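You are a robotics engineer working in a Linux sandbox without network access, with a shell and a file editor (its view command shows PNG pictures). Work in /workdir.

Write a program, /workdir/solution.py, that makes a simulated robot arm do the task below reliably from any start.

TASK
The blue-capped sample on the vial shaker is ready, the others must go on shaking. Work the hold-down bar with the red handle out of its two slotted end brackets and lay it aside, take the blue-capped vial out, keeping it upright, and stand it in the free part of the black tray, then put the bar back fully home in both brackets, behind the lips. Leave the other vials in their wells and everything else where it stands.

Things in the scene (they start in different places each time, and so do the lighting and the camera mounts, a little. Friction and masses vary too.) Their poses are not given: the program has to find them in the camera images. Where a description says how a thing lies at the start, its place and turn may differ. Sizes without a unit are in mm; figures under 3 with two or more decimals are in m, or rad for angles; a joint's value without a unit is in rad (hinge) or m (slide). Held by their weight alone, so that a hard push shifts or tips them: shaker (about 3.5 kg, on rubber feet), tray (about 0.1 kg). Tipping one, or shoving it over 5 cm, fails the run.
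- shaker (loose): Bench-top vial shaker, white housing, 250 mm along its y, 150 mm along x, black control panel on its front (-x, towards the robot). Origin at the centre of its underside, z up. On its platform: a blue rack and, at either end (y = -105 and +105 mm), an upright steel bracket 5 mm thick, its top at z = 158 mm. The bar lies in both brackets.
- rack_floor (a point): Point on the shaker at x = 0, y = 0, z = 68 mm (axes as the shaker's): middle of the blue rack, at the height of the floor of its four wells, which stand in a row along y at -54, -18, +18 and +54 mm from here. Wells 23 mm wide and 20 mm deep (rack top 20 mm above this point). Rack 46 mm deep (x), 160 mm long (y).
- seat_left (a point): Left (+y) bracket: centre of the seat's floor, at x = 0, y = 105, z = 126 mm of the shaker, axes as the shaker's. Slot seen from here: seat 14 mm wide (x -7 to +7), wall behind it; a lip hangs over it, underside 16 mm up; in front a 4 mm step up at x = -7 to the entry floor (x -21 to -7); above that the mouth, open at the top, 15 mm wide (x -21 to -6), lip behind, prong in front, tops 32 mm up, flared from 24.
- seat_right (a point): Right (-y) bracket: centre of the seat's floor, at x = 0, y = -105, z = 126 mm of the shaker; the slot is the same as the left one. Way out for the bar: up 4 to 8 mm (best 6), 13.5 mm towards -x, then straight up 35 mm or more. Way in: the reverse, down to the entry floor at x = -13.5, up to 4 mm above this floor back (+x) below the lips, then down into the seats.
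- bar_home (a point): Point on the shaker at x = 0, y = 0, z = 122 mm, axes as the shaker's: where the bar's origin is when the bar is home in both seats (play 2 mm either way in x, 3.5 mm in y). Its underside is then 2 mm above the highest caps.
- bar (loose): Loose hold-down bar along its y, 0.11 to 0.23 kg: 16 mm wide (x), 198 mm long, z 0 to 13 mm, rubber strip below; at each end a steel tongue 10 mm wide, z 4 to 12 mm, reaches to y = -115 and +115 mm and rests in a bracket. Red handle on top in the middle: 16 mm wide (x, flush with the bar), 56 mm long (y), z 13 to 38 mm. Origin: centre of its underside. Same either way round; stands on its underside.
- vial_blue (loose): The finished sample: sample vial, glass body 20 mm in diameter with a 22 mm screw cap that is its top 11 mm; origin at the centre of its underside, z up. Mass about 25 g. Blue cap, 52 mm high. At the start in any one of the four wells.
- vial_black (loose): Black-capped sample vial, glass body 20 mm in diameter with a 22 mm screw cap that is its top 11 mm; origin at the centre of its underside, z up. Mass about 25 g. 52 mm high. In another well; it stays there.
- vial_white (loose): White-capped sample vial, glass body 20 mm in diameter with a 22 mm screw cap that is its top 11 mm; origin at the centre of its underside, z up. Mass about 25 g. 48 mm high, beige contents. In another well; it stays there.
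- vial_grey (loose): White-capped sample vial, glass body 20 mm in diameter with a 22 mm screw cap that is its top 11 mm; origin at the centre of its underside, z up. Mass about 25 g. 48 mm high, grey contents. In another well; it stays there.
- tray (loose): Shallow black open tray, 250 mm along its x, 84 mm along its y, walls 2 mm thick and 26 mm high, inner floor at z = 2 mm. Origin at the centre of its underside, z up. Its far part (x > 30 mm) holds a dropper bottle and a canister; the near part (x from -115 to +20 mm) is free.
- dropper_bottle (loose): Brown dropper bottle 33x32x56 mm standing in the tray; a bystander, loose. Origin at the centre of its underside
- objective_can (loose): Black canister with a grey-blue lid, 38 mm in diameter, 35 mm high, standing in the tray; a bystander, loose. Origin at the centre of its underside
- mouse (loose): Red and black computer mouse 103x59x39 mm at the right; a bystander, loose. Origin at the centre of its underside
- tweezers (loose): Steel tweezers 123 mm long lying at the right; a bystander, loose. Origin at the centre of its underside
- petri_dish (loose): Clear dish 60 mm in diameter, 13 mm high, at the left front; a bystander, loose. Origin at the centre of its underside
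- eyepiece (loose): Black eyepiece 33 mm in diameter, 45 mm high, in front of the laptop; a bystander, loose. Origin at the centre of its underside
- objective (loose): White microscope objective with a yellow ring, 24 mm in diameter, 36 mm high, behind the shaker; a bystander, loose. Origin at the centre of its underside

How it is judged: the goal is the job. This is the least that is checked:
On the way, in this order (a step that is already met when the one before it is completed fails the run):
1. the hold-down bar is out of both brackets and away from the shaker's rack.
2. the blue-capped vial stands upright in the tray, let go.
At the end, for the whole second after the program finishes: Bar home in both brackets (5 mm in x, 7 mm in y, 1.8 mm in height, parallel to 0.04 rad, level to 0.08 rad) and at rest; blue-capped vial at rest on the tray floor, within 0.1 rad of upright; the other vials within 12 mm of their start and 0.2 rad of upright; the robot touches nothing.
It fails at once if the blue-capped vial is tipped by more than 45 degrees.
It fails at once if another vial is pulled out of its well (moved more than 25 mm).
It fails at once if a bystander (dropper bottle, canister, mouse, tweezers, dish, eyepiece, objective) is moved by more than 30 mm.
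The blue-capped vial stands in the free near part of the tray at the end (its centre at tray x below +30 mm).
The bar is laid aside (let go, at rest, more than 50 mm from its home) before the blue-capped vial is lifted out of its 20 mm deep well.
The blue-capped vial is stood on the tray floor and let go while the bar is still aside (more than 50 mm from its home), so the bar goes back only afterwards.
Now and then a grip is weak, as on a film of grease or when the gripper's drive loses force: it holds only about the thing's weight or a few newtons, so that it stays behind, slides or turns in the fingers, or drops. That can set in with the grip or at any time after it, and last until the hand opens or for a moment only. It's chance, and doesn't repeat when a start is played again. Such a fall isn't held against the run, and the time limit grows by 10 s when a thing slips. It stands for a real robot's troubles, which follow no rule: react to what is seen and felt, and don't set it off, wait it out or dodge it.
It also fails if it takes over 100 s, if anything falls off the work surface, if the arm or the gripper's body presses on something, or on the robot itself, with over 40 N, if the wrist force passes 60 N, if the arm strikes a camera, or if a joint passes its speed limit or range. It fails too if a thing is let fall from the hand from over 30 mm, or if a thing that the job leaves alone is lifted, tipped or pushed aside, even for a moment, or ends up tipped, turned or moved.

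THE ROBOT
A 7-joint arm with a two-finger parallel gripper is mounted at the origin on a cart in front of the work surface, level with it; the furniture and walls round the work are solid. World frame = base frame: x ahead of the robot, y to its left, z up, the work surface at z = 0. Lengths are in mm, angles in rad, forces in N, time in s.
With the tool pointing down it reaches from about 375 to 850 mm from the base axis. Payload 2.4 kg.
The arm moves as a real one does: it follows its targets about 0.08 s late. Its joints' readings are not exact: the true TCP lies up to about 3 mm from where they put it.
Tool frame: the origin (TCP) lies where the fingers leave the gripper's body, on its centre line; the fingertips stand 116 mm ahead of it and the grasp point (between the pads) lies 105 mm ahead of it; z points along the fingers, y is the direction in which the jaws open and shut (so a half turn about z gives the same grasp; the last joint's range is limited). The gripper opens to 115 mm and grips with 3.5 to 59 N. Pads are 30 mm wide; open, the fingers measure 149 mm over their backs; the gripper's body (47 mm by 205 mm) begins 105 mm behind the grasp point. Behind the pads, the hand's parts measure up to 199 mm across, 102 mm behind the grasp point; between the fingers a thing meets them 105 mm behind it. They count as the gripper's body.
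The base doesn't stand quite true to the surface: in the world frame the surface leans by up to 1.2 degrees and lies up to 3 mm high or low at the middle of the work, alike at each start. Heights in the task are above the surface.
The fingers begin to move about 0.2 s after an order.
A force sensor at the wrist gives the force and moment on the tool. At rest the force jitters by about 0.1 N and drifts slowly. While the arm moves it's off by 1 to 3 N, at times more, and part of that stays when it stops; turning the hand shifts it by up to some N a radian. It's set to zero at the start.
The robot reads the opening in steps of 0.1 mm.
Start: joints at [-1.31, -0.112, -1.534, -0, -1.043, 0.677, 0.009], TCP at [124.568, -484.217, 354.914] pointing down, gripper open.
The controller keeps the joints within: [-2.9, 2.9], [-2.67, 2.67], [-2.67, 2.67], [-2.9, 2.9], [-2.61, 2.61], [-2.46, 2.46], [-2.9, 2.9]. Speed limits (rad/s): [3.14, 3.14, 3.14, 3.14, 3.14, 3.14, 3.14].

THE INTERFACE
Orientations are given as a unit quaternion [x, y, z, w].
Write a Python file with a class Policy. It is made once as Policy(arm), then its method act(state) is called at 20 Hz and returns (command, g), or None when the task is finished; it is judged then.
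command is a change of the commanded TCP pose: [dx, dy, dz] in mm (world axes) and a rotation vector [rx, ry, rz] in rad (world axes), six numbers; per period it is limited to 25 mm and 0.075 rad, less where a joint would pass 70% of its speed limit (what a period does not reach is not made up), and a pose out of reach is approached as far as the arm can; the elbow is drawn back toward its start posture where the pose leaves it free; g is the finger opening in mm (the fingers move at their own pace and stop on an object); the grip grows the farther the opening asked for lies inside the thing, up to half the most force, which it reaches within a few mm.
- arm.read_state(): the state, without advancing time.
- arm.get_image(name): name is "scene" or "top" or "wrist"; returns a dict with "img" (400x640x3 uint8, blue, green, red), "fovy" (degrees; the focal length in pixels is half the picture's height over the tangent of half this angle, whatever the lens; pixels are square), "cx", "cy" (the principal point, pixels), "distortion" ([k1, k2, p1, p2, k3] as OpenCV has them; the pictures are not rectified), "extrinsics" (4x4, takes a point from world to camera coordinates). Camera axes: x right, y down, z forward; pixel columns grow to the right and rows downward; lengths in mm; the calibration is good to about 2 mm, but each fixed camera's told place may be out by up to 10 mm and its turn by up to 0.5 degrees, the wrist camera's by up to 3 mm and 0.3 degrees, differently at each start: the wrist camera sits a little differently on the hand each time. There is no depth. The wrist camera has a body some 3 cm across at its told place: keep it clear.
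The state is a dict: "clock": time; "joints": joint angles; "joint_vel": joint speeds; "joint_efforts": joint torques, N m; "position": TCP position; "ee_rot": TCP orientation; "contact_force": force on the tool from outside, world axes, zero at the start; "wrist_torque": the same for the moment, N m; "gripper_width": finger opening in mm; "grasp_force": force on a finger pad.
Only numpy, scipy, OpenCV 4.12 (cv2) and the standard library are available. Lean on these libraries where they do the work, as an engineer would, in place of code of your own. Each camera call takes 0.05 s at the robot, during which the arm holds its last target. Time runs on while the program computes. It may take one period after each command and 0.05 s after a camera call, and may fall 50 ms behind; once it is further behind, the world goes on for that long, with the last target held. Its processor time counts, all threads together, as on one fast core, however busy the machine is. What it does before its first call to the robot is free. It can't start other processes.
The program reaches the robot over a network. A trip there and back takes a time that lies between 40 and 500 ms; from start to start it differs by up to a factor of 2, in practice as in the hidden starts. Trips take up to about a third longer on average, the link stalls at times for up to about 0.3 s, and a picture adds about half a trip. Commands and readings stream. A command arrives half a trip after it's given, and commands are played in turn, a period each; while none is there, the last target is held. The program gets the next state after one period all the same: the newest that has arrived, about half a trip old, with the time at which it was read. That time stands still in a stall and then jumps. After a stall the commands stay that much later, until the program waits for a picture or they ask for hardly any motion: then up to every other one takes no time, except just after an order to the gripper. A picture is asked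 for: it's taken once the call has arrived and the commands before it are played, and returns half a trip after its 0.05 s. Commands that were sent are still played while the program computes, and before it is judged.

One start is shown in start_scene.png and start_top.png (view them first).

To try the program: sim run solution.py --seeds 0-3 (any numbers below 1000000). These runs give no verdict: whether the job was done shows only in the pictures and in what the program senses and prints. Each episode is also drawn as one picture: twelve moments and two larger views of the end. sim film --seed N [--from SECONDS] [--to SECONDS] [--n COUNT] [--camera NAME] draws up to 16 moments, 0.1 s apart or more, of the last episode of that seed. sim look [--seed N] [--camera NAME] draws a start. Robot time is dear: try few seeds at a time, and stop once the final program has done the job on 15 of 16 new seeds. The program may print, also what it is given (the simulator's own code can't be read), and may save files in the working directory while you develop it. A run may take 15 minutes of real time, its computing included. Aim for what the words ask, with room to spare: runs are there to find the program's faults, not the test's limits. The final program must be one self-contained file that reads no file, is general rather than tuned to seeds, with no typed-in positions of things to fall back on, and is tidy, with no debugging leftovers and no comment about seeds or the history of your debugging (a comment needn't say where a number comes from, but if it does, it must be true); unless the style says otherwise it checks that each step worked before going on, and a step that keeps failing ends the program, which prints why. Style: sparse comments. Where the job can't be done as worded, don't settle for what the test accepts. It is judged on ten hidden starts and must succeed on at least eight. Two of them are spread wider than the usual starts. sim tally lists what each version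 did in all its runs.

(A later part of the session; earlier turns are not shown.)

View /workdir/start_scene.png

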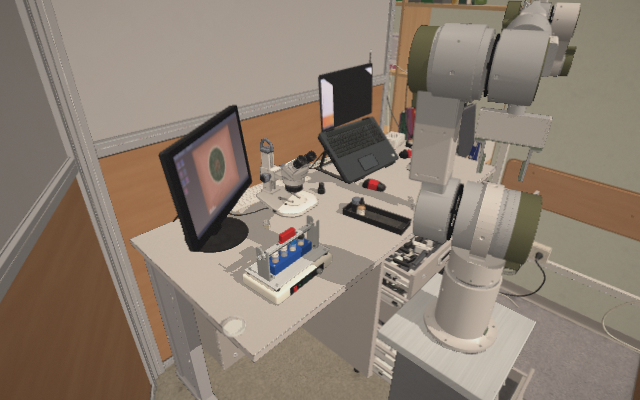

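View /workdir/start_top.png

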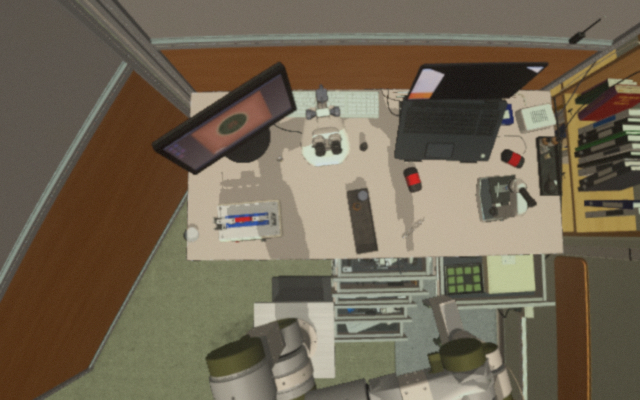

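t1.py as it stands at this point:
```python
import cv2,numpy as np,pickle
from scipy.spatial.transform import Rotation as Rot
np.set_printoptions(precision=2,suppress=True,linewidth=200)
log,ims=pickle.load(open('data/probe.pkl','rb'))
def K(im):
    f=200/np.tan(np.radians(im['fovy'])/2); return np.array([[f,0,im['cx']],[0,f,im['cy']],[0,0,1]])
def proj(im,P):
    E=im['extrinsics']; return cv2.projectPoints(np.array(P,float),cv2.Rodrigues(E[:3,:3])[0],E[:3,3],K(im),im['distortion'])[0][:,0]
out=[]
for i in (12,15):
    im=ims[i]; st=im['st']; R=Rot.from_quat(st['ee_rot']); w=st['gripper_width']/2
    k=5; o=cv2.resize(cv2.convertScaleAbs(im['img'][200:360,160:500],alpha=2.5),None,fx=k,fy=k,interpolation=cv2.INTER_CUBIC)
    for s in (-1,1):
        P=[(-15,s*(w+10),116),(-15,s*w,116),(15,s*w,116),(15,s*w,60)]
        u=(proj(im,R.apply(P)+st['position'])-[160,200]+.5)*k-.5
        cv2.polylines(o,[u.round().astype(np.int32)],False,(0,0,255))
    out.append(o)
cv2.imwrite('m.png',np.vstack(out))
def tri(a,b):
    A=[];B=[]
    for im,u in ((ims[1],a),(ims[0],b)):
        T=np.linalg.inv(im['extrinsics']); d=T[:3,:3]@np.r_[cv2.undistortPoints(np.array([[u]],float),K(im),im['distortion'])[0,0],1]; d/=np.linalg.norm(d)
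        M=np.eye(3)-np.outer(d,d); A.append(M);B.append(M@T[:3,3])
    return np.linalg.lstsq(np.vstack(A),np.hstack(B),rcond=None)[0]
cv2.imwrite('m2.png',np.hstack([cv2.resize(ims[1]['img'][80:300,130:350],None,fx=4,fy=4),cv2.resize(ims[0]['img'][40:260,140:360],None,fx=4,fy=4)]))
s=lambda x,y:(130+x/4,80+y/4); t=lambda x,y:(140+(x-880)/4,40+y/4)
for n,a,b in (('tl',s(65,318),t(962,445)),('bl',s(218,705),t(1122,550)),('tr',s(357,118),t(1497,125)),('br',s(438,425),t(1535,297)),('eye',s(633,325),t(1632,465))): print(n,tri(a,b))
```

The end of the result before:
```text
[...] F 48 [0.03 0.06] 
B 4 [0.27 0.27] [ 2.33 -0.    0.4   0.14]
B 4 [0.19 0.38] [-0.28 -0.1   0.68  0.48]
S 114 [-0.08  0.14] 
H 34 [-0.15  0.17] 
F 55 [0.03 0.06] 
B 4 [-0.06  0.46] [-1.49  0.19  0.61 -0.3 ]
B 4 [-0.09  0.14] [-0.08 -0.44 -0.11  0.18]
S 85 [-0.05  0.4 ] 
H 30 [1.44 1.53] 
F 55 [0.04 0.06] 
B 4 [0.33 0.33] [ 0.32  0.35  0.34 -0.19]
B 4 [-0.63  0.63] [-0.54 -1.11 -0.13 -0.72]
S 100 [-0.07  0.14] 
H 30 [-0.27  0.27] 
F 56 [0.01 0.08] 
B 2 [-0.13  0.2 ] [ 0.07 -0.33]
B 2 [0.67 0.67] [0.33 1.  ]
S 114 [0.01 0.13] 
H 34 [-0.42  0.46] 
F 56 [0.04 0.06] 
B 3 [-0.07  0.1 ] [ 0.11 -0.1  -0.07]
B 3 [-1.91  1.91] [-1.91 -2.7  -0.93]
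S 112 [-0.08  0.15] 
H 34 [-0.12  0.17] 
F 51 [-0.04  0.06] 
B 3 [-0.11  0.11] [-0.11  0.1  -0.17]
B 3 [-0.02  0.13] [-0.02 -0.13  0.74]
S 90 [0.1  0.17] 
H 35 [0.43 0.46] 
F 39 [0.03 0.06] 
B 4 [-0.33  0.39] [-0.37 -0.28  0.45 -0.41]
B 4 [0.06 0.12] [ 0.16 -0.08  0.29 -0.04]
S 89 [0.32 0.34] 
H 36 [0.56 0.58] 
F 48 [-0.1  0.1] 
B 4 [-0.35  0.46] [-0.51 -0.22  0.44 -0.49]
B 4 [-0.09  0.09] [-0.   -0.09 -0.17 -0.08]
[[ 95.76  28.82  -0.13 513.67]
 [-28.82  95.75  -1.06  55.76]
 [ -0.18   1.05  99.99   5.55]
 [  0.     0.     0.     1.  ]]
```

```bash
cd /workdir; cat > solution.py <<'E'
"""Take the blue-capped vial from the shaker to the tray and put the hold-down bar back.

Lengths are in mm. Poses are 4x4 matrices in the frame of the arm's own readings.
"""
import cv2
import numpy as np
from numpy.linalg import inv, norm
from scipy.optimize import least_squares
from scipy.spatial.transform import Rotation

DT = 0.05
TIP = 116.0
BODY_ROW = 338  # the gripper's body hides the wrist picture below this row

RACK_BOX = (-23, -80, 60), (23, 80, 88)
WELLS = (-54, -18, 18, 54)
WELL_FLOOR = 68.0
HOME_Z = 122.0
PASS_Z = 128.0
MOUTH_X = -13.5
CARRY_Z = 172.0
HANDLE_BOX = (-8, -28, 13), (8, 28, 37)
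SCREWS = [(0, y, 13) for y in (-88, -40, 40, 88)]
TRAY_BOX = (-125, -42, 0), (125, 42, 26)
TRAY_SPOT = (-50, 0, 2)
VIAL_HEIGHT = 52.0

BAR_GRIP_Z = 8.0  # fingertip height above the thing's underside
VIAL_GRIP_Z = 28.0


class Failure(Exception):
    """The job cannot go on."""


class Retry(Exception):
    """This attempt at a step went wrong."""


# ---------------------------------------------------------------- geometry

def pose(xyz=(0, 0, 0), rotvec=(0, 0, 0)):
    T = np.eye(4)
    T[:3, :3] = cv2.Rodrigues(np.array(rotvec, float))[0]
    T[:3, 3] = xyz
    return T


def flat(x, y, z, yaw=0.0):
    return pose((x, y, z), (0, 0, yaw))


def apply(T, points):
    return np.asarray(points, float) @ T[:3, :3].T + T[:3, 3]


def rotvec_of(T):
    return Rotation.from_matrix(T[:3, :3]).as_rotvec()


def yaw_of(T):
    return np.arctan2(T[1, 0], T[0, 0])


def raised(T, dz):
    return pose((0, 0, dz)) @ T


def grip(tip_z):
    """Tool pose in a thing's frame: pointing down, jaws along the thing's x."""
    return np.array([[0, 1, 0, 0], [1, 0, 0, 0], [0, 0, -1, tip_z + TIP], [0, 0, 0, 1]], float)


def tool_pose(state):
    return pose(state["position"], Rotation.from_quat(state["ee_rot"]).as_rotvec())


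def rectangle(points):
    """Centre, direction of the long side, length and width of the tightest rectangle."""
    centre, (a, b), angle = cv2.minAreaRect(np.float32(points[:, :2]))
    angle = np.radians(angle) + (np.pi / 2 if b > a else 0)
    return np.array(centre), angle, max(a, b), min(a, b)


def half_turn_near(angle, near):
    return near + (angle - near + np.pi / 2) % np.pi - np.pi / 2


# ---------------------------------------------------------------- pictures

class View:
    def __init__(self, shot):
        img = shot["img"].astype(np.float32)
        self.f = img.shape[0] / 2 / np.tan(np.radians(shot["fovy"]) / 2)
        self.K = np.array([[self.f, 0, shot["cx"]], [0, self.f, shot["cy"]], [0, 0, 1]])
        self.dist = np.asarray(shot["distortion"], float)
        self.cam = inv(shot["extrinsics"])
        self.tool = None
        b, g, r = cv2.split(cv2.GaussianBlur(img, (0, 0), 0.7))
        self.blue, self.red, self.grey = b - r, r - (b + g) / 2, (b + g + r) / 3

    def pixels(self, T, points):
        """Where points of a thing at pose T appear."""
        local = apply(inv(self.cam) @ T, points).reshape(-1, 3)
        return cv2.projectPoints(local, np.zeros(3), np.zeros(3), self.K, self.dist)[0][:, 0]

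    def rays(self, uv):
        return cv2.undistortPoints(np.array(uv, float).reshape(-1, 1, 2), self.K, self.dist)[:, 0]

    def on_plane(self, uv, z):
        d = np.c_[self.rays(uv), np.ones(len(uv))] @ self.cam[:3, :3].T
        return self.cam[:3, 3] + d * (z - self.cam[2, 3]) / d[:, 2:]

    def blue_mask(self):
        return self.blue > 0.4 * self.grey + 10

    def red_mask(self):
        return self.red > 0.7 * self.grey + 10

    def blobs(self, mask, z, bridge=1, least=12):
        """Each patch of the mask as points on the plane at height z."""
        mask = mask.astype(np.uint8)
        if self.tool is not None:
            mask[BODY_ROW:] = 0
        joined = cv2.dilate(mask, np.ones((bridge, bridge), np.uint8))
        count, labels, stats, _ = cv2.connectedComponentsWithStats(joined)
        labels *= mask
        patches = (cv2.findNonZero(np.uint8(labels == i))
                   for i in range(1, count) if stats[i, cv2.CC_STAT_AREA] >= least)
        return [self.on_plane(uv[:, 0], z) for uv in patches if len(uv) >= least]


def sample(channel, uv):
    return cv2.remap(channel, np.float32(uv), None, cv2.INTER_LINEAR, borderMode=cv2.BORDER_REPLICATE)


def in_sight(uv, margin):
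    u, v = np.transpose(uv)
    return (u > margin) & (u < 639 - margin) & (v > margin) & (v < BODY_ROW - margin)


def find_edges(view, T, channel, segments, reach):
    """Model points, measured rays and normals where the channel falls across the segments."""
    points, ahead = [], []
    for a, b in np.array(segments, float):
        length = norm(b - a)
        points.append(np.linspace(a, b, int(np.clip(length / 2, 2, 30))))
        ahead.append(points[-1] + (b - a) / length)
    points = np.vstack(points)
    uv = view.pixels(T, points)
    along = view.pixels(T, np.vstack(ahead)) - uv
    normal = along[:, ::-1] * [1, -1] / norm(along, axis=1, keepdims=True)
    steps = np.arange(-reach - 1, reach + 1.1, 0.5)
    profile = sample(channel, uv[:, None] + steps[:, None] * normal[:, None])
    drop = profile[:, :-4] - profile[:, 4:]
    best = drop.argmax(1)
    k, rows = np.clip(best, 1, drop.shape[1] - 2), np.arange(len(uv))
    a, b, c = drop[rows, k - 1], drop[rows, k], drop[rows, k + 1]
    offset = steps[k + 2] + 0.25 * (a - c) / np.minimum(a - 2 * b + c, -1e-6)
    good = (k == best) & (b > 8) & in_sight(uv, 2)
    return points[good], view.rays(uv + offset[:, None] * normal)[good], normal[good]


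def find_outline(view, T, channel, box, reach):
    corners = np.array(np.meshgrid(*np.transpose(box)), float).reshape(3, -1).T
    hull = corners[cv2.convexHull(np.float32(view.pixels(T, corners)), returnPoints=False)[:, 0]]
    segments = []
    for a, b in zip(hull, np.roll(hull, -1, 0)):
        if a[2] == b[2]:
            trim = 4 * (b - a) / norm(b - a)
            segments.append((a + trim, b - trim))
    return find_edges(view, T, channel, segments, reach)


def find_screws(view, T, reach, screws=SCREWS):
    """The bar's dark screw heads, each as two measurements like those of find_edges."""
    points, seen = [], []
    for point, uv in zip(screws, view.pixels(T, screws)):
        if not in_sight(uv, 5):
            continue
        r = 2.5 * view.f / norm(apply(T, point) - view.cam[:3, 3])
        half = int(reach + 2 * r + 2)
        window = cv2.getRectSubPix(view.grey, (2 * half + 1,) * 2, tuple(uv))
        disc = cv2.getStructuringElement(cv2.MORPH_ELLIPSE, (2 * int(r + 2) + 1,) * 2)
        around = cv2.morphologyEx(window, cv2.MORPH_CLOSE, disc)
        dark = cv2.GaussianBlur(1 - window / (around + 1), (0, 0), r / 3)
        y, x = np.mgrid[-half:half + 1, -half:half + 1]
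        peak = np.argmax(dark * (np.hypot(x, y) <= reach))
        if dark.flat[peak] > 0.3:
            weight = np.maximum(dark - dark.flat[peak] / 2, 0)
            weight *= np.hypot(x - x.flat[peak], y - y.flat[peak]) < 1.5 * r
            points.append(point)
            seen.append(uv + [np.average(x, weights=weight), np.average(y, weights=weight)])
    if not points:
        return np.empty((0, 3)), np.empty((0, 2)), np.empty((0, 2))
    return np.repeat(points, 2, 0), np.repeat(view.rays(seen), 2, 0), np.tile(np.eye(2), (len(seen), 1))


def misfit(view, camera_from_thing, found):
    points, rays, normal = found
    local = apply(camera_from_thing, points)
    return ((local[:, :2] / local[:, 2:] - rays) * normal).sum(1) * view.f


def fit(views, guess, features, spread, reaches=(8, 4, 3)):
    """Refine a pose against the pictures; also returns how many measurements of each kind agree.

    features(view, pose, reach) gives (measurements, weight, is_outline) triples. Blur shrinks
    an outline by a fraction of a pixel, which is fitted along with the pose.
    """
    scale = np.r_[spread, 0.7]
    x = np.zeros(7)

    def moved(x):
        return guess @ pose(*(x * scale)[:6].reshape(2, 3))

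    def errors(x):
        T = moved(x)
        return [misfit(view, back @ T, found) - is_outline * (0.4 + x[6] * scale[6])
                for view, back, (found, _, is_outline) in seen]

    def residuals(x):
        return np.concatenate([e * item[2][1] for e, item in zip(errors(x), seen)] + [0.4 * x])

    for reach in reaches:
        seen = [(view, inv(view.cam), item) for view in views for item in features(view, moved(x), reach)]
        x = least_squares(residuals, x, loss="soft_l1", f_scale=0.5, max_nfev=10, ftol=1e-3).x
    agree = np.array([(abs(e) < 1.5).sum() for e in errors(x)])
    return moved(x), agree.reshape(len(views), -1).mean(0)


def rack_features(view, T, reach):
    return [(find_outline(view, T, view.blue, RACK_BOX, reach), 1.0, True)]


def tray_features(view, T, reach):
    return [(find_outline(view, T, -view.grey, TRAY_BOX, reach), 1.0, True)]


def bar_features(view, T, reach):
    return [(find_screws(view, T, reach + 2), 2.0, False),
            (find_outline(view, T, view.red, HANDLE_BOX, reach), 0.2, True)]


def calibrate_mount(views, told):
    """The wrist camera's pose on the hand, from the outline of the open pads."""
    scale = np.array([2, 2, 2, 0.004, 0.004, 0.004])
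    x = np.zeros(6)

    def mount(x):
        return told @ pose(*(x * scale).reshape(2, 3))

    def residuals(x):
        back = inv(mount(x))
        return np.concatenate([misfit(v, back, found) for v, found in seen] + [0.7 * x])

    for reach in (8, 3):
        seen = []
        for view in views:
            view.cam, w = view.tool @ mount(x), view.opening / 2
            pads = [((-14, w + 8, TIP), (-14, w + 1, TIP)), ((14, w, 110), (14, w, 60)),
                    ((-14, -w - 1, TIP), (-14, -w - 8, TIP)), ((14, -w, 60), (14, -w, 110))]
            seen.append((view, find_edges(view, view.tool, -view.grey, pads, reach)))
        x = least_squares(residuals, x, loss="soft_l1", f_scale=0.4, max_nfev=10, ftol=1e-3).x
    for view in views:
        view.cam = view.tool @ mount(x)
    return mount(x)


def within_reach(xy):
    return 360 < norm(xy[:2]) < 850 and xy[0] > 300


def spot_rack(view, bridge, near=None):
    """Rough shaker pose from the blue patch of the rack's size."""
    options = []
    for points in view.blobs(view.blue_mask(), 88, bridge):
        centre, angle, length, width = rectangle(points)
        if within_reach(centre) and (near is None or norm(centre - near[:2, 3]) < 50):
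            options.append((abs(length - 160) + 2 * abs(width - 46), centre, angle))
    if not options or min(o[0] for o in options) > 70:
        return None
    _, centre, angle = min(options, key=lambda o: o[0])
    return flat(*centre, 0, half_turn_near(angle + np.pi / 2, 0))


def spot_tray(view, table_grey):
    options = []
    for level in (0.35, 0.45, 0.55, 0.65):
        mask = cv2.morphologyEx(np.uint8(view.grey < level * table_grey), cv2.MORPH_OPEN, np.ones((5, 5)))
        for points in view.blobs(mask, 20, least=500):
            centre, angle, length, width = rectangle(points)
            if within_reach(centre):
                options.append((abs(length - 250) + 2 * abs(width - 84), centre, angle))
    if not options or min(o[0] for o in options) > 70:
        return None
    _, centre, angle = min(options, key=lambda o: o[0])
    return flat(*centre, 0, half_turn_near(angle, 0))


class Bench:
    """The work surface as the top camera sees it, on a grid."""
    CELL = 5.0
    ORIGIN = np.array([250.0, -600.0])
    SHAPE = (120, 230)

    def __init__(self, top):
        self.top = top
        self.xy = self.ORIGIN + self.CELL * np.moveaxis(np.indices(self.SHAPE), 0, -1)
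        self.grey = self.layer(top.grey, 0)
        self.table_grey = np.median(self.grey[(self.xy[..., 0] > 380) & (self.xy[..., 0] < 680)])

    def layer(self, channel, z):
        uv = self.top.pixels(flat(0, 0, z), np.c_[self.xy.reshape(-1, 2), np.zeros(np.prod(self.SHAPE))])
        return sample(channel, uv.reshape(*self.SHAPE, 2))

    def footprint(self, T, half_x, half_y):
        local = (self.xy - T[:2, 3]) @ T[:2, :2]
        return (abs(local[..., 0]) <= half_x) & (abs(local[..., 1]) <= half_y)

    def clearance(self, blocked):
        return cv2.distanceTransform(np.uint8(~blocked), cv2.DIST_L2, 5) * self.CELL

    def place_for_bar(self, shaker, tray):
        """The roomiest place on the table for the bar, the fingers and the hand above them."""
        known = self.footprint(shaker, 85, 127) | self.footprint(tray, 127, 44)
        near_known = self.footprint(shaker, 110, 165) | self.footprint(tray, 150, 70)
        tall = self.footprint(shaker, 26, 108)
        for z in (120, 220):
            dark = self.layer(self.top.grey, z) < 0.35 * self.table_grey
            tall |= dark & ~near_known & (self.xy[..., 0] > 420)
        level = cv2.medianBlur(np.uint8(self.grey), 15).astype(np.float32)
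        unsure = (self.grey < 0.75 * self.table_grey) | (abs(self.grey - level) > 0.07 * self.table_grey)
        rooms = self.clearance(known | (self.xy[..., 0] < 350)), self.clearance(tall), self.clearance(unsure & ~known)
        low = [(0, y) for y in range(-115, 116, 23)] + [(x, y) for x in (-28, 28) for y in (-8, 8)]
        high = [(x, y) for x in range(-102, 103, 34) for y in (-24, 24)] + [(0, -90)]
        centres = self.xy[::2, ::2].reshape(-1, 2)
        between = (shaker[:2, 3] + tray[:2, 3]) / 2
        centres = centres[(norm(centres, axis=1) > 410) & (norm(centres - between, axis=1) < 300)]

        def room(distances, outline, yaw):
            points = centres[:, None] + np.array(outline) @ flat(0, 0, 0, yaw)[:2, :2].T
            return sample(distances, ((points - self.ORIGIN) / self.CELL)[..., ::-1]).min(1)

        options = []
        for turn in np.arange(-0.3, 2.0, 0.15):
            yaw = yaw_of(shaker) + turn
            sure = np.minimum(room(rooms[0], low, yaw), room(rooms[1], high, yaw) - 5)
            score = (np.minimum(sure, 40) + 2 * np.minimum(sure, 18) + 0.6 * np.minimum(room(rooms[2], low, yaw), 25)
                     - 0.04 * norm(centres - between, axis=1) - 3 * abs(turn))
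            best = score.argmax()
            options.append((score[best], sure[best], centres[best], turn))
        _, sure, centre, turn = max(options, key=lambda o: o[0])
        if sure < 10:
            raise Failure("there is no room to lay the bar aside")
        x, y, _ = apply(inv(shaker), [*centre, shaker[2, 3]])
        return shaker @ flat(x, y, 0, turn)


# ---------------------------------------------------------------- motion

class Hand:
    """Motion primitives. The generators yield one pose change per period."""

    def __init__(self, arm):
        self.arm = arm
        self.state = arm.read_state()
        self.fresh = True
        self.target = tool_pose(self.state)
        self.opening = 115.0
        self.held_width = None
        self.trips = []

    def update(self, state):
        self.fresh = state["clock"] > self.state["clock"]
        self.state = state

    @property
    def pose(self):
        return tool_pose(self.state)

    @property
    def lag(self):
        return np.median(self.trips) + 0.1

    def picture(self, name):
        before = self.state["clock"]
        shot = self.arm.get_image(name)
        self.update(self.arm.read_state())
        self.trips.append(np.clip((self.state["clock"] - before - DT) / 1.5, 0.04, 0.7))
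        return shot

    def step(self, T):
        turn = Rotation.from_matrix(T[:3, :3] @ self.target[:3, :3].T).as_rotvec()
        command = np.r_[T[:3, 3] - self.target[:3, 3], turn]
        self.target = T
        yield command
        if self.held_width is not None and self.state["gripper_width"] < self.held_width - 5:
            self.held_width = None
            raise Retry("it slipped out of the fingers")

    def wait(self, seconds):
        for _ in range(round(seconds / DT)):
            yield from self.step(self.target)

    def line(self, goal, fractions):
        start = self.target
        turn = rotvec_of(inv(start) @ goal)
        for s in fractions:
            T = start @ pose(rotvec=s * turn)
            T[:3, 3] = start[:3, 3] + s * (goal[:3, 3] - start[:3, 3])
            yield T

    def move(self, goal, speed=250.0):
        distance = norm(goal[:3, 3] - self.target[:3, 3])
        angle = norm(rotvec_of(inv(self.target) @ goal))
        seconds = max(1.5 * distance / speed, 1.5 * angle / 1.2, np.sqrt(distance / speed / 1.2), 0.15)
        s = np.linspace(0, 1, int(seconds / DT) + 2)[1:]
        for T in self.line(goal, s * s * (3 - 2 * s)):
            yield from self.step(T)

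    def settle(self):
        start, trail = self.state["clock"], []
        while self.state["clock"] < start + self.lag + 1.0:
            yield from self.step(self.target)
            if self.fresh and self.state["clock"] >= start + self.lag:
                trail.append(self.state["position"])
                if len(trail) >= 4 and np.ptp(trail[-4:], axis=0).max() < 0.25:
                    return

    def arrive(self, goal, speed=250.0, within=0.6):
        """Move, then trim away what the readings say is left."""
        for _ in range(3):
            yield from self.move(goal, speed)
            yield from self.settle()
            error = inv(goal) @ self.pose
            if norm(error[:3, 3]) < within and norm(rotvec_of(error)) < within / 150:
                return
            self.target = self.pose
        if norm(error[:3, 3]) > 5:
            raise Retry("the arm did not reach its goal")

    def creep(self, goal, speed, limit):
        """Move slowly until the force changes by the limit; returns the pose there, or None."""
        base = self.state["contact_force"]
        distance = norm(goal[:3, 3] - self.target[:3, 3])
        count = int(distance / speed / DT) + 1
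        path = list(self.line(goal, np.linspace(0, 1, count + 1)[1:])) + [goal] * int(self.lag / DT + 2)
        while path:
            yield from self.step(path.pop(0) if self.fresh else self.target)
            if norm(self.state["contact_force"] - base) > limit:
                touch = self.pose
                yield from self.step(touch)
                return touch
        return None

    def fingers(self, opening):
        """Order an opening and wait until the fingers have stopped."""
        self.opening, self.held_width = opening, None
        start, widths = self.state["clock"], []
        while self.state["clock"] < start + self.lag + 1.6:
            yield from self.step(self.target)
            if self.fresh and self.state["clock"] > start + self.lag + 0.25:
                widths.append(self.state["gripper_width"])
                if len(widths) >= 3 and np.ptp(widths[-3:]) < 0.3:
                    break
        return self.state["gripper_width"]

    def grasp(self, narrowest, widest):
        width = yield from self.fingers(max(narrowest - 7, 0))
        if not narrowest < width < widest:
            raise Retry(f"the fingers closed to {width:.1f} mm")
        self.held_width = width


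# ---------------------------------------------------------------- the job

class Policy:
    def __init__(self, arm):
        self.hand = Hand(arm)
        self.job = self.run()

    def act(self, state):
        self.hand.update(state)
        command = next(self.job, None)
        return None if command is None else (command, self.hand.opening)

    def run(self):
        try:
            yield from self.survey()
            yield from self.bar_out()
            yield from self.vial()
            yield from self.bar_back()
        except (Failure, Retry) as reason:
            print(f"stopped: {reason}")

    def look(self):
        view = View(self.hand.picture("wrist"))
        view.tool = view.cam @ inv(self.told_mount)
        view.cam = view.tool @ self.mount
        view.opening = self.hand.state["gripper_width"]
        return view

    def look_from(self, T):
        yield from self.hand.move(T, 350)
        yield from self.hand.settle()
        return self.look()

    def survey(self):
        hand = self.hand
        top = View(hand.picture("top"))
        self.mount = self.told_mount = inv(hand.pose) @ View(hand.picture("wrist")).cam
        bench = Bench(top)
        shaker, tray = spot_rack(top, 7), spot_tray(top, bench.table_grey)
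        if shaker is None or tray is None:
            raise Failure("the top camera does not show the shaker and the tray")
        over_tray = yield from self.look_from(flat(*apply(tray, (-25, 25, 0)), yaw_of(tray)) @ grip(215))
        hand.target = hand.pose
        views = []
        for x, y, z in ((0, -35, 195), (-30, 40, 205)):
            views.append((yield from self.look_from(shaker @ flat(x, y, 0) @ grip(z))))
        self.mount = calibrate_mount(views + [over_tray], self.told_mount)
        shaker = spot_rack(views[1], 35, shaker)
        self.shaker, agree = fit(views, shaker, rack_features, (8, 8, 6, 0.012, 0.008, 0.04))
        print('shaker',agree,self.shaker[:3,3],rotvec_of(self.shaker), 'mount', (inv(self.told_mount)@self.mount)[:3,3], rotvec_of(inv(self.told_mount)@self.mount))
        self.bar, agree = fit(views, self.shaker @ flat(0, 0, HOME_Z), bar_features, (2, 3, 1, 0.002, 0.002, 0.02))
        print('bar',agree,(inv(self.shaker)@self.bar)[:3,3],rotvec_of(inv(self.shaker)@self.bar))
        x, y, _ = apply(inv(self.shaker), tray[:3, 3])
        tray = self.shaker @ flat(x, y, 0, yaw_of(tray) - yaw_of(self.shaker))
        self.tray, agree = fit([over_tray], tray, tray_features, (10, 10, 3, 0.005, 0.008, 0.04), (22, 10, 4, 3))
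        print('tray',agree,self.tray[:3,3],(inv(tray)@self.tray)[:3,3],rotvec_of(inv(tray)@self.tray))
        self.aside = bench.place_for_bar(self.shaker, self.tray)
        print('aside',self.aside[:3,3],yaw_of(self.aside))

    def bar_out(self):
        hand=self.hand; S=self.shaker; G=grip(BAR_GRIP_Z)
        y=(inv(S)@self.bar)[1,3]
        at=lambda x,z: S@flat(x,y,z)@G
        hand.opening=36
        yield from hand.arrive(at(0,HOME_Z+38))
        self.look()
        yield from hand.arrive(at(0,HOME_Z),100)
        self.look()
        yield from hand.grasp(13,19)
        self.look()
        yield from hand.arrive(at(0,PASS_Z),30)
        self.look()
        print((yield from hand.creep(at(MOUTH_X,PASS_Z),15,8)))
        yield from hand.arrive(at(MOUTH_X,PASS_Z),30)
        print((yield from hand.creep(at(MOUTH_X,CARRY_Z),35,8)))
        self.look()
        yield from hand.move(raised(self.aside,CARRY_Z)@G)
        yield from hand.arrive(raised(self.aside,8)@G,within=2)
        self.look()
        t=yield from hand.creep(raised(self.aside,-6)@G,8,5)
        print('touch',t if t is None else (inv(self.aside)@t@inv(G))[:3,3])
        yield from hand.settle()
        self.look()
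        self.laid=hand.pose@inv(G)
        yield from hand.fingers(36)
        self.look()
        yield from hand.move(raised(hand.target,170))

    def vial(self):
        hand=self.hand; S=self.shaker; G=grip(VIAL_GRIP_Z)
        hand.opening=70
        view=yield from self.look_from(S@flat(0,20,0)@grip(175))
        caps=view.pixels(S,[(0,y,WELL_FLOOR+VIAL_HEIGHT) for y in WELLS])
        b=sample(view.blue/(view.grey+10),caps[None])[0]; print('caps',b)
        y=WELLS[b.argmax()]
        turn=max(-0.45,-0.5-yaw_of(S))
        well=S@flat(0,y,WELL_FLOOR,turn)
        hand.opening=30
        yield from hand.arrive(raised(well,35)@G)
        self.look()
        yield from hand.arrive(well@G,80)
        self.look()
        yield from hand.grasp(8,25)
        print('vial width',hand.held_width)
        self.look()
        yield from hand.move(raised(well,CARRY_Z-WELL_FLOOR)@G,150)
        self.look()
        spot=self.tray@pose(TRAY_SPOT)
        yield from hand.move(raised(spot,CARRY_Z)@G)
        yield from hand.arrive(raised(spot,8)@G,within=2)
        self.look()
        t=yield from hand.creep(raised(spot,-6)@G,8,3)
        print('touch',t if t is None else (inv(spot)@t@inv(G))[:3,3])
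        yield from hand.settle()
        self.look()
        yield from hand.fingers(50)
        yield from self.look_from(raised(hand.target,60))
        yield from hand.move(raised(hand.target,60))

    def bar_back(self):
        hand=self.hand; S=self.shaker; G=grip(BAR_GRIP_Z)
        hand.opening=90
        views=[]
        yield from hand.move(self.laid@flat(0,-20,0)@grip(170))
        for x,y,z in ((0,-20,100),(0,50,100)):
            views.append((yield from self.look_from(self.laid@flat(x,y,0)@grip(z))))
        bar,agree=fit(views,self.laid,bar_features,(4,4,3,0.015,0.002,0.04))
        print('laid',agree,(inv(self.laid)@bar)[:3,3],rotvec_of(inv(self.laid)@bar))
        hand.opening=36
        yield from hand.move(raised(bar,40)@G)
        yield from hand.arrive(bar@G,100)
        yield from hand.grasp(13,19)
        self.look()
        yield from hand.move(raised(bar,CARRY_Z)@G)
        at=lambda x,z: S@flat(x,0,z)@G
        yield from hand.arrive(at(MOUTH_X,CARRY_Z))
        self.look()
        rel=lambda t: t if t is None else (inv(S)@t@inv(G))[:3,3]
        print('mouth',rel((yield from hand.creep(at(MOUTH_X,134),25,6))))
        t=yield from hand.creep(at(MOUTH_X,121),8,6)
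        print('entry',rel(t))
        yield from hand.settle()
        self.look()
        yield from hand.arrive(at(MOUTH_X,rel(t)[2]+2.3),30)
        print('in',rel((yield from hand.creep(at(0,rel(t)[2]+2.3),10,6))))
        print('seat',rel((yield from hand.creep(at(0,117),8,5))))
        yield from hand.settle()
        self.look()
        yield from hand.fingers(36)
        yield from hand.move(raised(hand.target,40))
        hand.opening=100
        view=yield from self.look_from(S@flat(0,0,0)@grip(190))
        bar, agree = fit([view], self.shaker @ flat(0, 0, HOME_Z), bar_features, (6, 3, 3, 0.01, 0.002, 0.03))
        print('end',agree,(inv(self.shaker)@bar)[:3,3],rotvec_of(inv(self.shaker)@bar))
E
cat > devtail.py <<'E'

import pickle as _pk, sys as _sys, time as _time
np.set_printoptions(precision=3,suppress=True,linewidth=200)
_Base=Policy
class _Arm:
    def __init__(s,arm): s.a=arm; s.ims=[]
    def read_state(s): return s.a.read_state()
    def get_image(s,n):
        im=s.a.get_image(n); s.ims.append(dict(im,name=n,st=s.a.read_state())); return im
class Policy(_Base):
    def __init__(s,arm):
        s._a=_Arm(arm); s._log=[]; s._id=int(_time.time()*10)%10**7; print('id',s._id); super().__init__(s._a)
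    def _save(s):
        d={k:v for k,v in s.__dict__.items() if isinstance(v,np.ndarray)}
        _pk.dump((s._log,s._a.ims,d),open(f'data/r{s._id}.pkl','wb'))
    def act(s,st):
        try: r=super().act(st)
        except Exception:
            import traceback; print(traceback.format_exc()); r=None
        s._log.append((st,s.hand.target.copy(),s.hand.opening))
        if r is None: s._save()
        return r
E
cat > dev.sh <<'E'
cat solution.py devtail.py $2 > dev.py; sim run dev.py --seeds $1
E
cat > t3.py <<'E'
from solution import *
import pickle,time
np.set_printoptions(precision=3,suppress=True,linewidth=200)
log,ims=pickle.load(open('data/probe.pkl','rb'))
L=[ims[0]['img']]+[cv2.imread(f'pics/look_{i}.png') for i in list(range(1,7))+list(range(8,19))]
O=[]
for I in L:
    t=time.process_time()
    top=View(dict(ims[0],img=I)); b=Bench(top); S=spot_rack(top,7); T=spot_tray(top,b.table_grey)
    A=b.place_for_bar(S,T); print(S[:2,3],round(yaw_of(S),2),T[:2,3],A[:2,3],round(yaw_of(A),2),round(time.process_time()-t,2))
    o=cv2.resize(I[100:280,160:460],None,fx=2,fy=2)
    for P,hx,hy,z,c in((S,75,125,40,(0,255,0)),(T,125,42,20,(0,255,0)),(A,8,115,0,(0,0,255)),(A,102,24,0,(255,0,0))):
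        u=(top.pixels(P,[(-hx,-hy,z),(hx,-hy,z),(hx,hy,z),(-hx,hy,z)])-[160,100])*2
        cv2.polylines(o,[np.int32(u)],True,c)
    O.append(o)
cv2.imwrite('m.png',np.vstack([np.hstack(O[i:i+3]) for i in range(0,18,3)]))
M=inv(tool_pose(ims[2]['st']))@inv(ims[2]['extrinsics'])
def V(i):
    v=View(ims[i]); v.tool=v.cam@inv(M); v.opening=115; return v
vs=[V(7),V(10)]; t=time.process_time()
m=calibrate_mount(vs,M); print((inv(M)@m)[:3,3],rotvec_of(inv(M)@m))
S=spot_rack(vs[0],35); S,a=fit(vs,S,rack_features,(8,8,6,.012,.008,.04)); print(S[:3,3],rotvec_of(S),a)
B,a=fit(vs,S@flat(0,0,122),bar_features,(2,3,1,.002,.002,.02)); print((inv(S)@B)[:3,3],a,time.process_time()-t)
top=View(ims[0]);T=spot_tray(top,Bench(top).table_grey); T2,a=fit([V(4)],T,tray_features,(10, 10, 3, 0.005, 0.008, 0.04), (22, 10, 4, 3)); print(T[:3,3],T2[:3,3],a)
E
python3 t3.py
```

View /workdir/m.png

```text
[518.143  56.872] -0.29 [ 544.185 -240.785] [ 500. -360.] 1.51 0.55
[544.777 139.401] 0.3 [ 538.96  -262.638] [470. -70.] 0.3 0.56
[562.176 164.674] -0.22 [ 588.568 -231.966] [560. -80.] 0.98 0.59
[505.972 181.958] 0.06 [ 519.052 -246.426] [510. -70.] 0.81 0.59
[532.399 203.698] -0.22 [ 510.335 -243.019] [520. -50.] 0.53 0.68
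[594.139 196.983] -0.11 [ 486.655 -165.277] [430.  60.] -0.26 0.7
[579.462 265.115] -0.1 [ 554.825 -192.317] [570.   0.] 0.5 0.71
[536.128 207.436] -0.15 [ 581.779 -288.29 ] [560. -80.] -0.15 0.68
[521.464 151.413] 0.2 [ 547.433 -232.888] [570. -90.] 1.1 0.65
[590.653 177.644] 0.16 [ 541.851 -259.485] [550. -60.] 0.61 0.7
[568.143 121.479] -0.19 [ 508.125 -151.297] [420. 260.] -0.19 0.52
[494.998  98.388] -0.3 [ 468.721 -297.093] [ 550. -120.] -0.45 0.54
[583.803 204.448] -0.22 [ 597.583 -259.959] [590. -40.] 0.68 0.69
[539.134 116.017] -0.12 [ 508.223 -322.503] [ 530. -150.] 0.48 0.51
[507.066 166.917] 0.25 [ 474.232 -339.401] [480. -90.] 0.55 0.54
[582.916 204.071] -0.27 [ 550.969 -206.29 ] [580. -20.] 0.93 0.73
[489.061 100.368] -0.09 [ 577.703 -278.991] [ 530. -120.] 1.11 0.67
[531.344 122.238] -0.04 [ 500.817 -220.934] [700.  20.] -0.34 0.64
[-0.452 -2.298 -0.732] [-0.     0.002  0.003]
[514.38   56.348   4.864] [ 0.02  -0.005 -0.292] [82.]
[  0.261   1.874 120.868] [ 7. 52.] 0.0713927709999993
[ 544.185 -240.785    0.   ] [ 540.832 -243.874    3.359] [81.]
```

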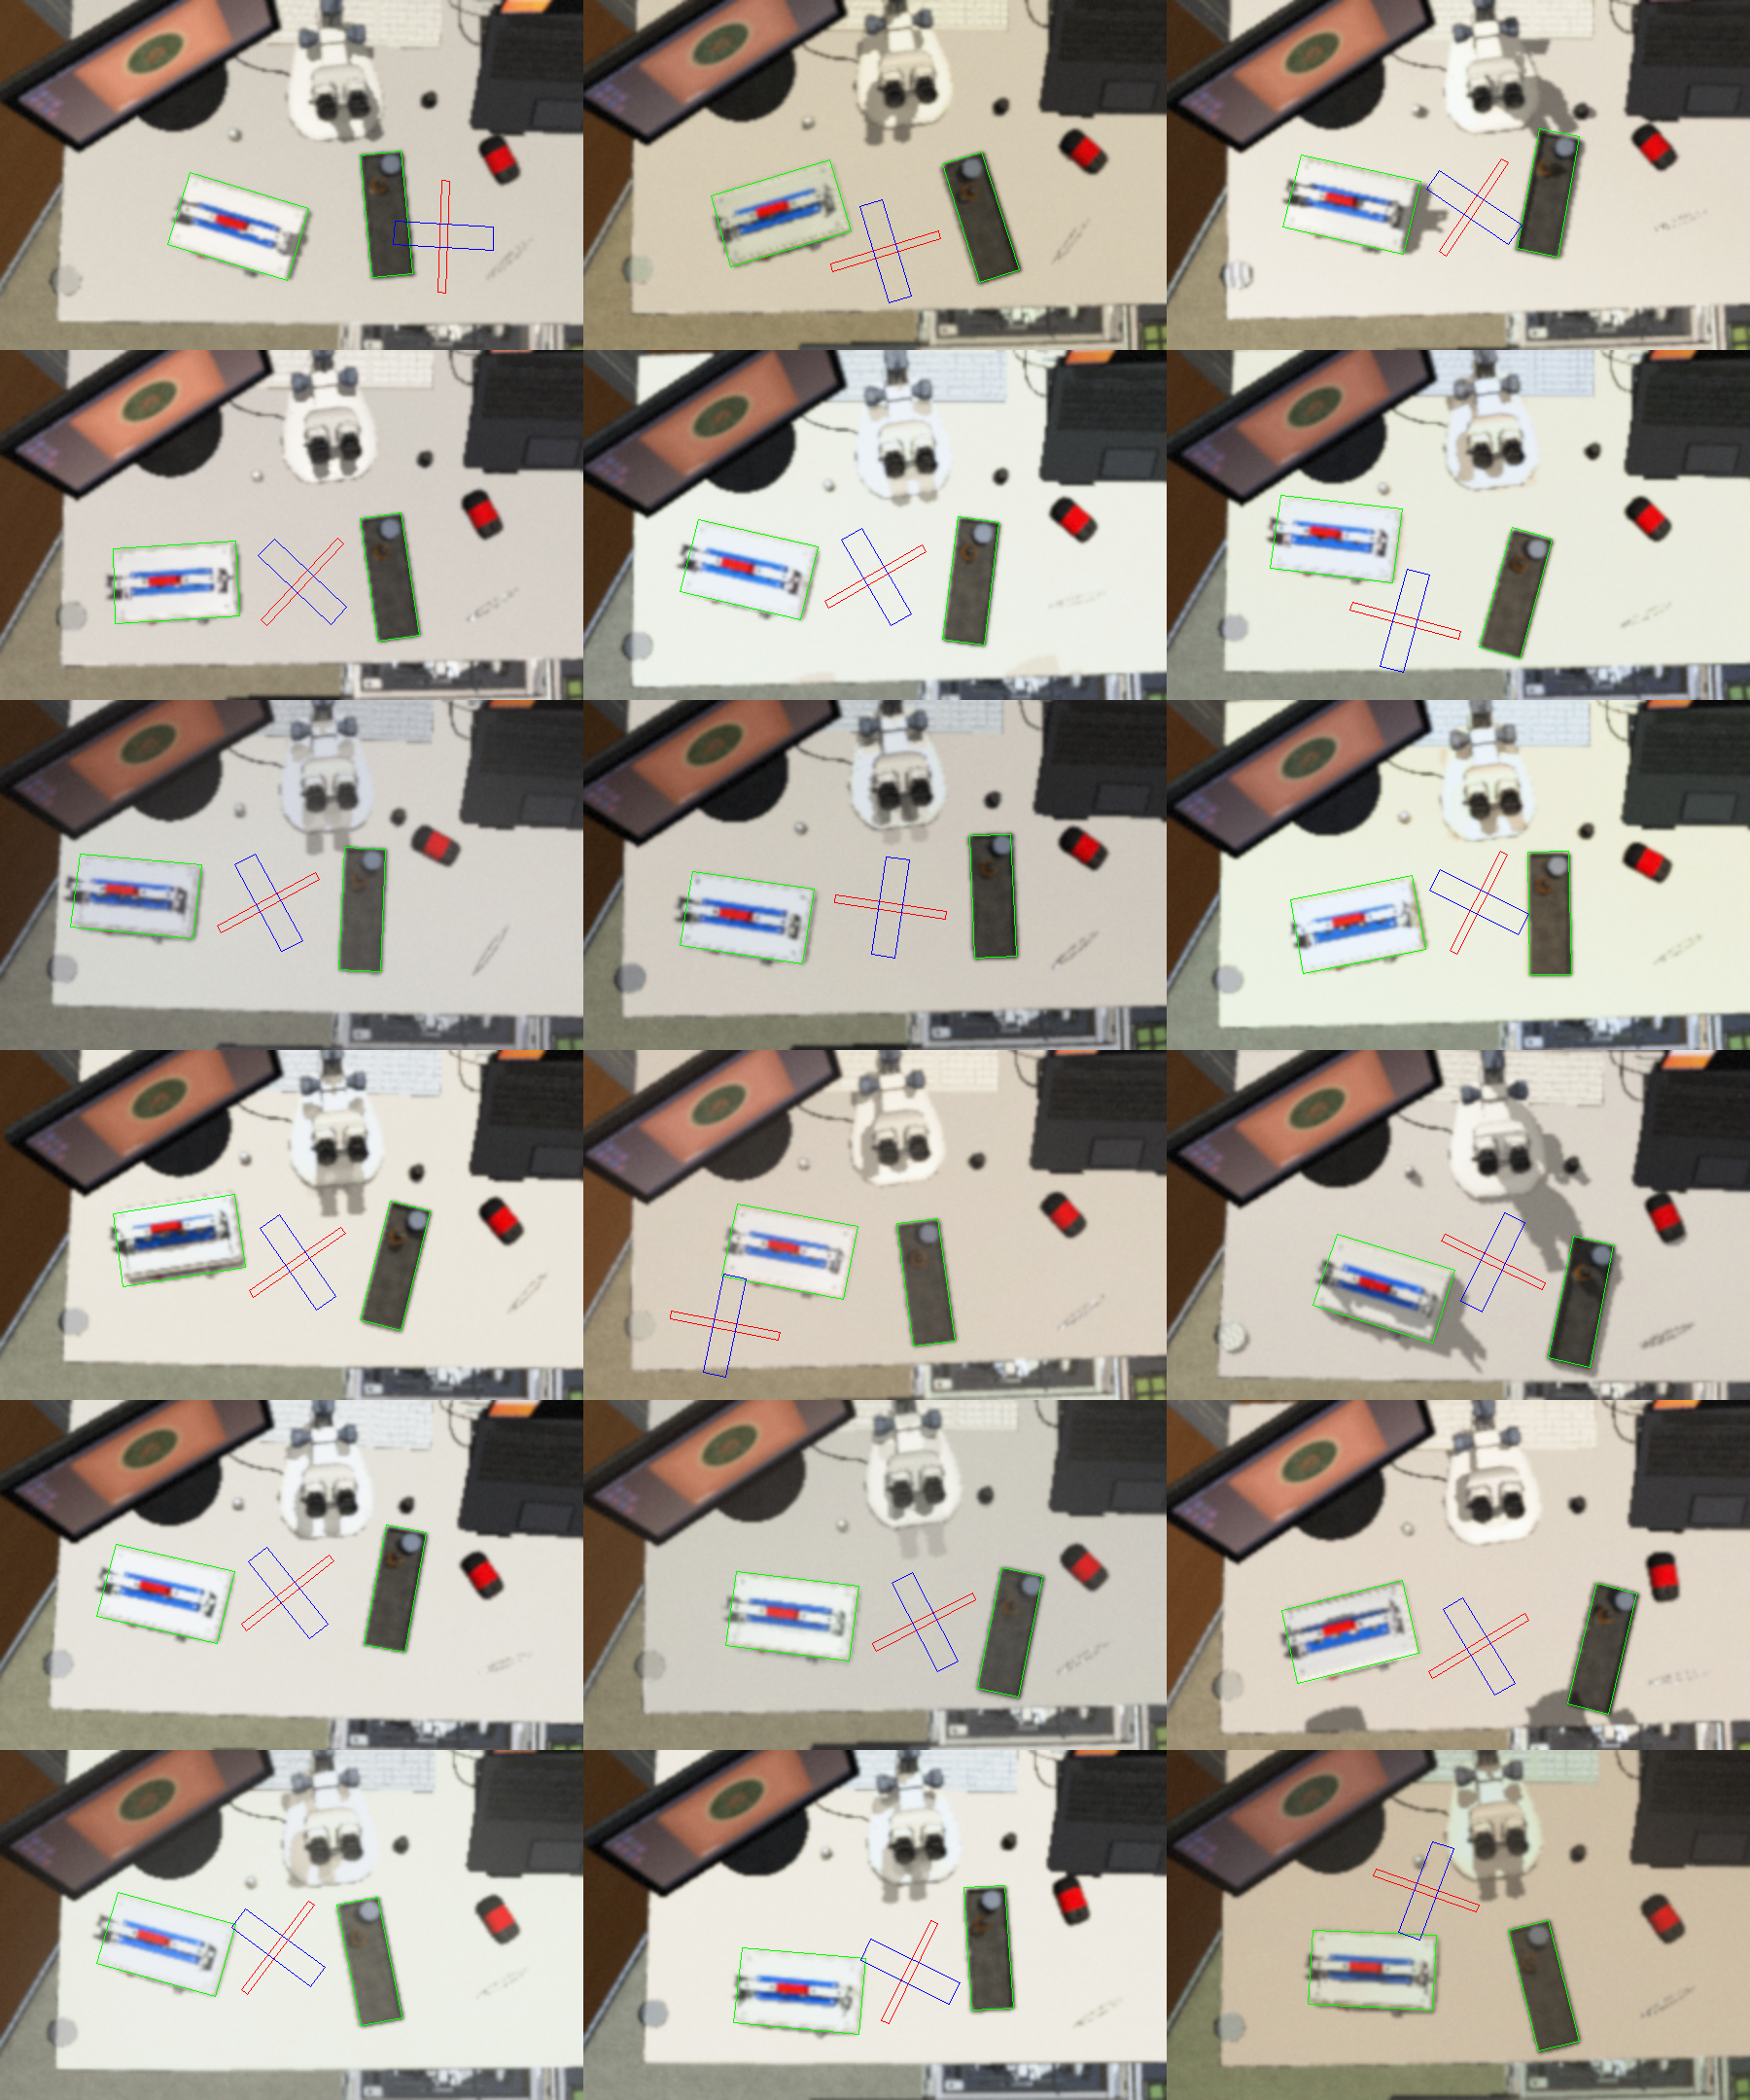

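```bash
cd /workdir; python3 - <<'E'
s=open('solution.py').read()
s=s.replace("centres = centres[(norm(centres, axis=1) > 410) & (norm(centres - between, axis=1) < 300)]","""centres = centres[(norm(centres, axis=1) > 410) & (norm(centres - between, axis=1) < 300)
                          & (centres[:, 0] < between[0] + 60)]""")
s=s.replace("np.minimum(sure, 40) + 2","np.minimum(sure, 35) + 2").replace("- 0.04 * norm","- 0.06 * norm")
open('solution.py','w').write(s)
E
sh dev.sh 1
```

```text
seed 1: ran (64.76 s, 0.3 s of it while the program computed)
  peaks (forces smoothed over 0.04 s; joint_speed as a share of its limit): {'wrist_N': 13.84, 'joint_speed': 0.29}
  printed:
    id 2233997
    shaker [80.5] [522.43  112.124   5.98 ] [-0.006 -0.017  0.268] mount [ 2.633 -1.843 -1.078] [-0.     0.001  0.001]
    bar [ 7.  39.5] [  0.028  -1.039 121.747] [ 0.003 -0.    -0.002]
    tray [113.] [ 504.288 -290.511   -2.187] [  2.772 -19.003  -9.23 ] [ 0.001  0.008 -0.003]
    aside [450.01  -90.002   5.416] 0.26819906734400034
    None
    None
    touch [ 0.14  -0.158 -2.652]
    caps [-0.139  0.901 -0.122 -0.18 ]
    vial width 21.0
    touch [ 0.334 -0.686  3.68 ]
    laid [ 8. 52.] [-0.102 -0.307 -0.642] [ 0.014  0.    -0.   ]
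    mouth None
    entry [-12.478   0.812 125.748]
    in None
    seat [  0.103   0.141 120.97 ]
    end [ 8. 48.] [  0.063   0.179 121.474] [0.006 0.    0.001]
seed 1 drawn, picture: /workdir/pics/film_3_1.png
1 run
```

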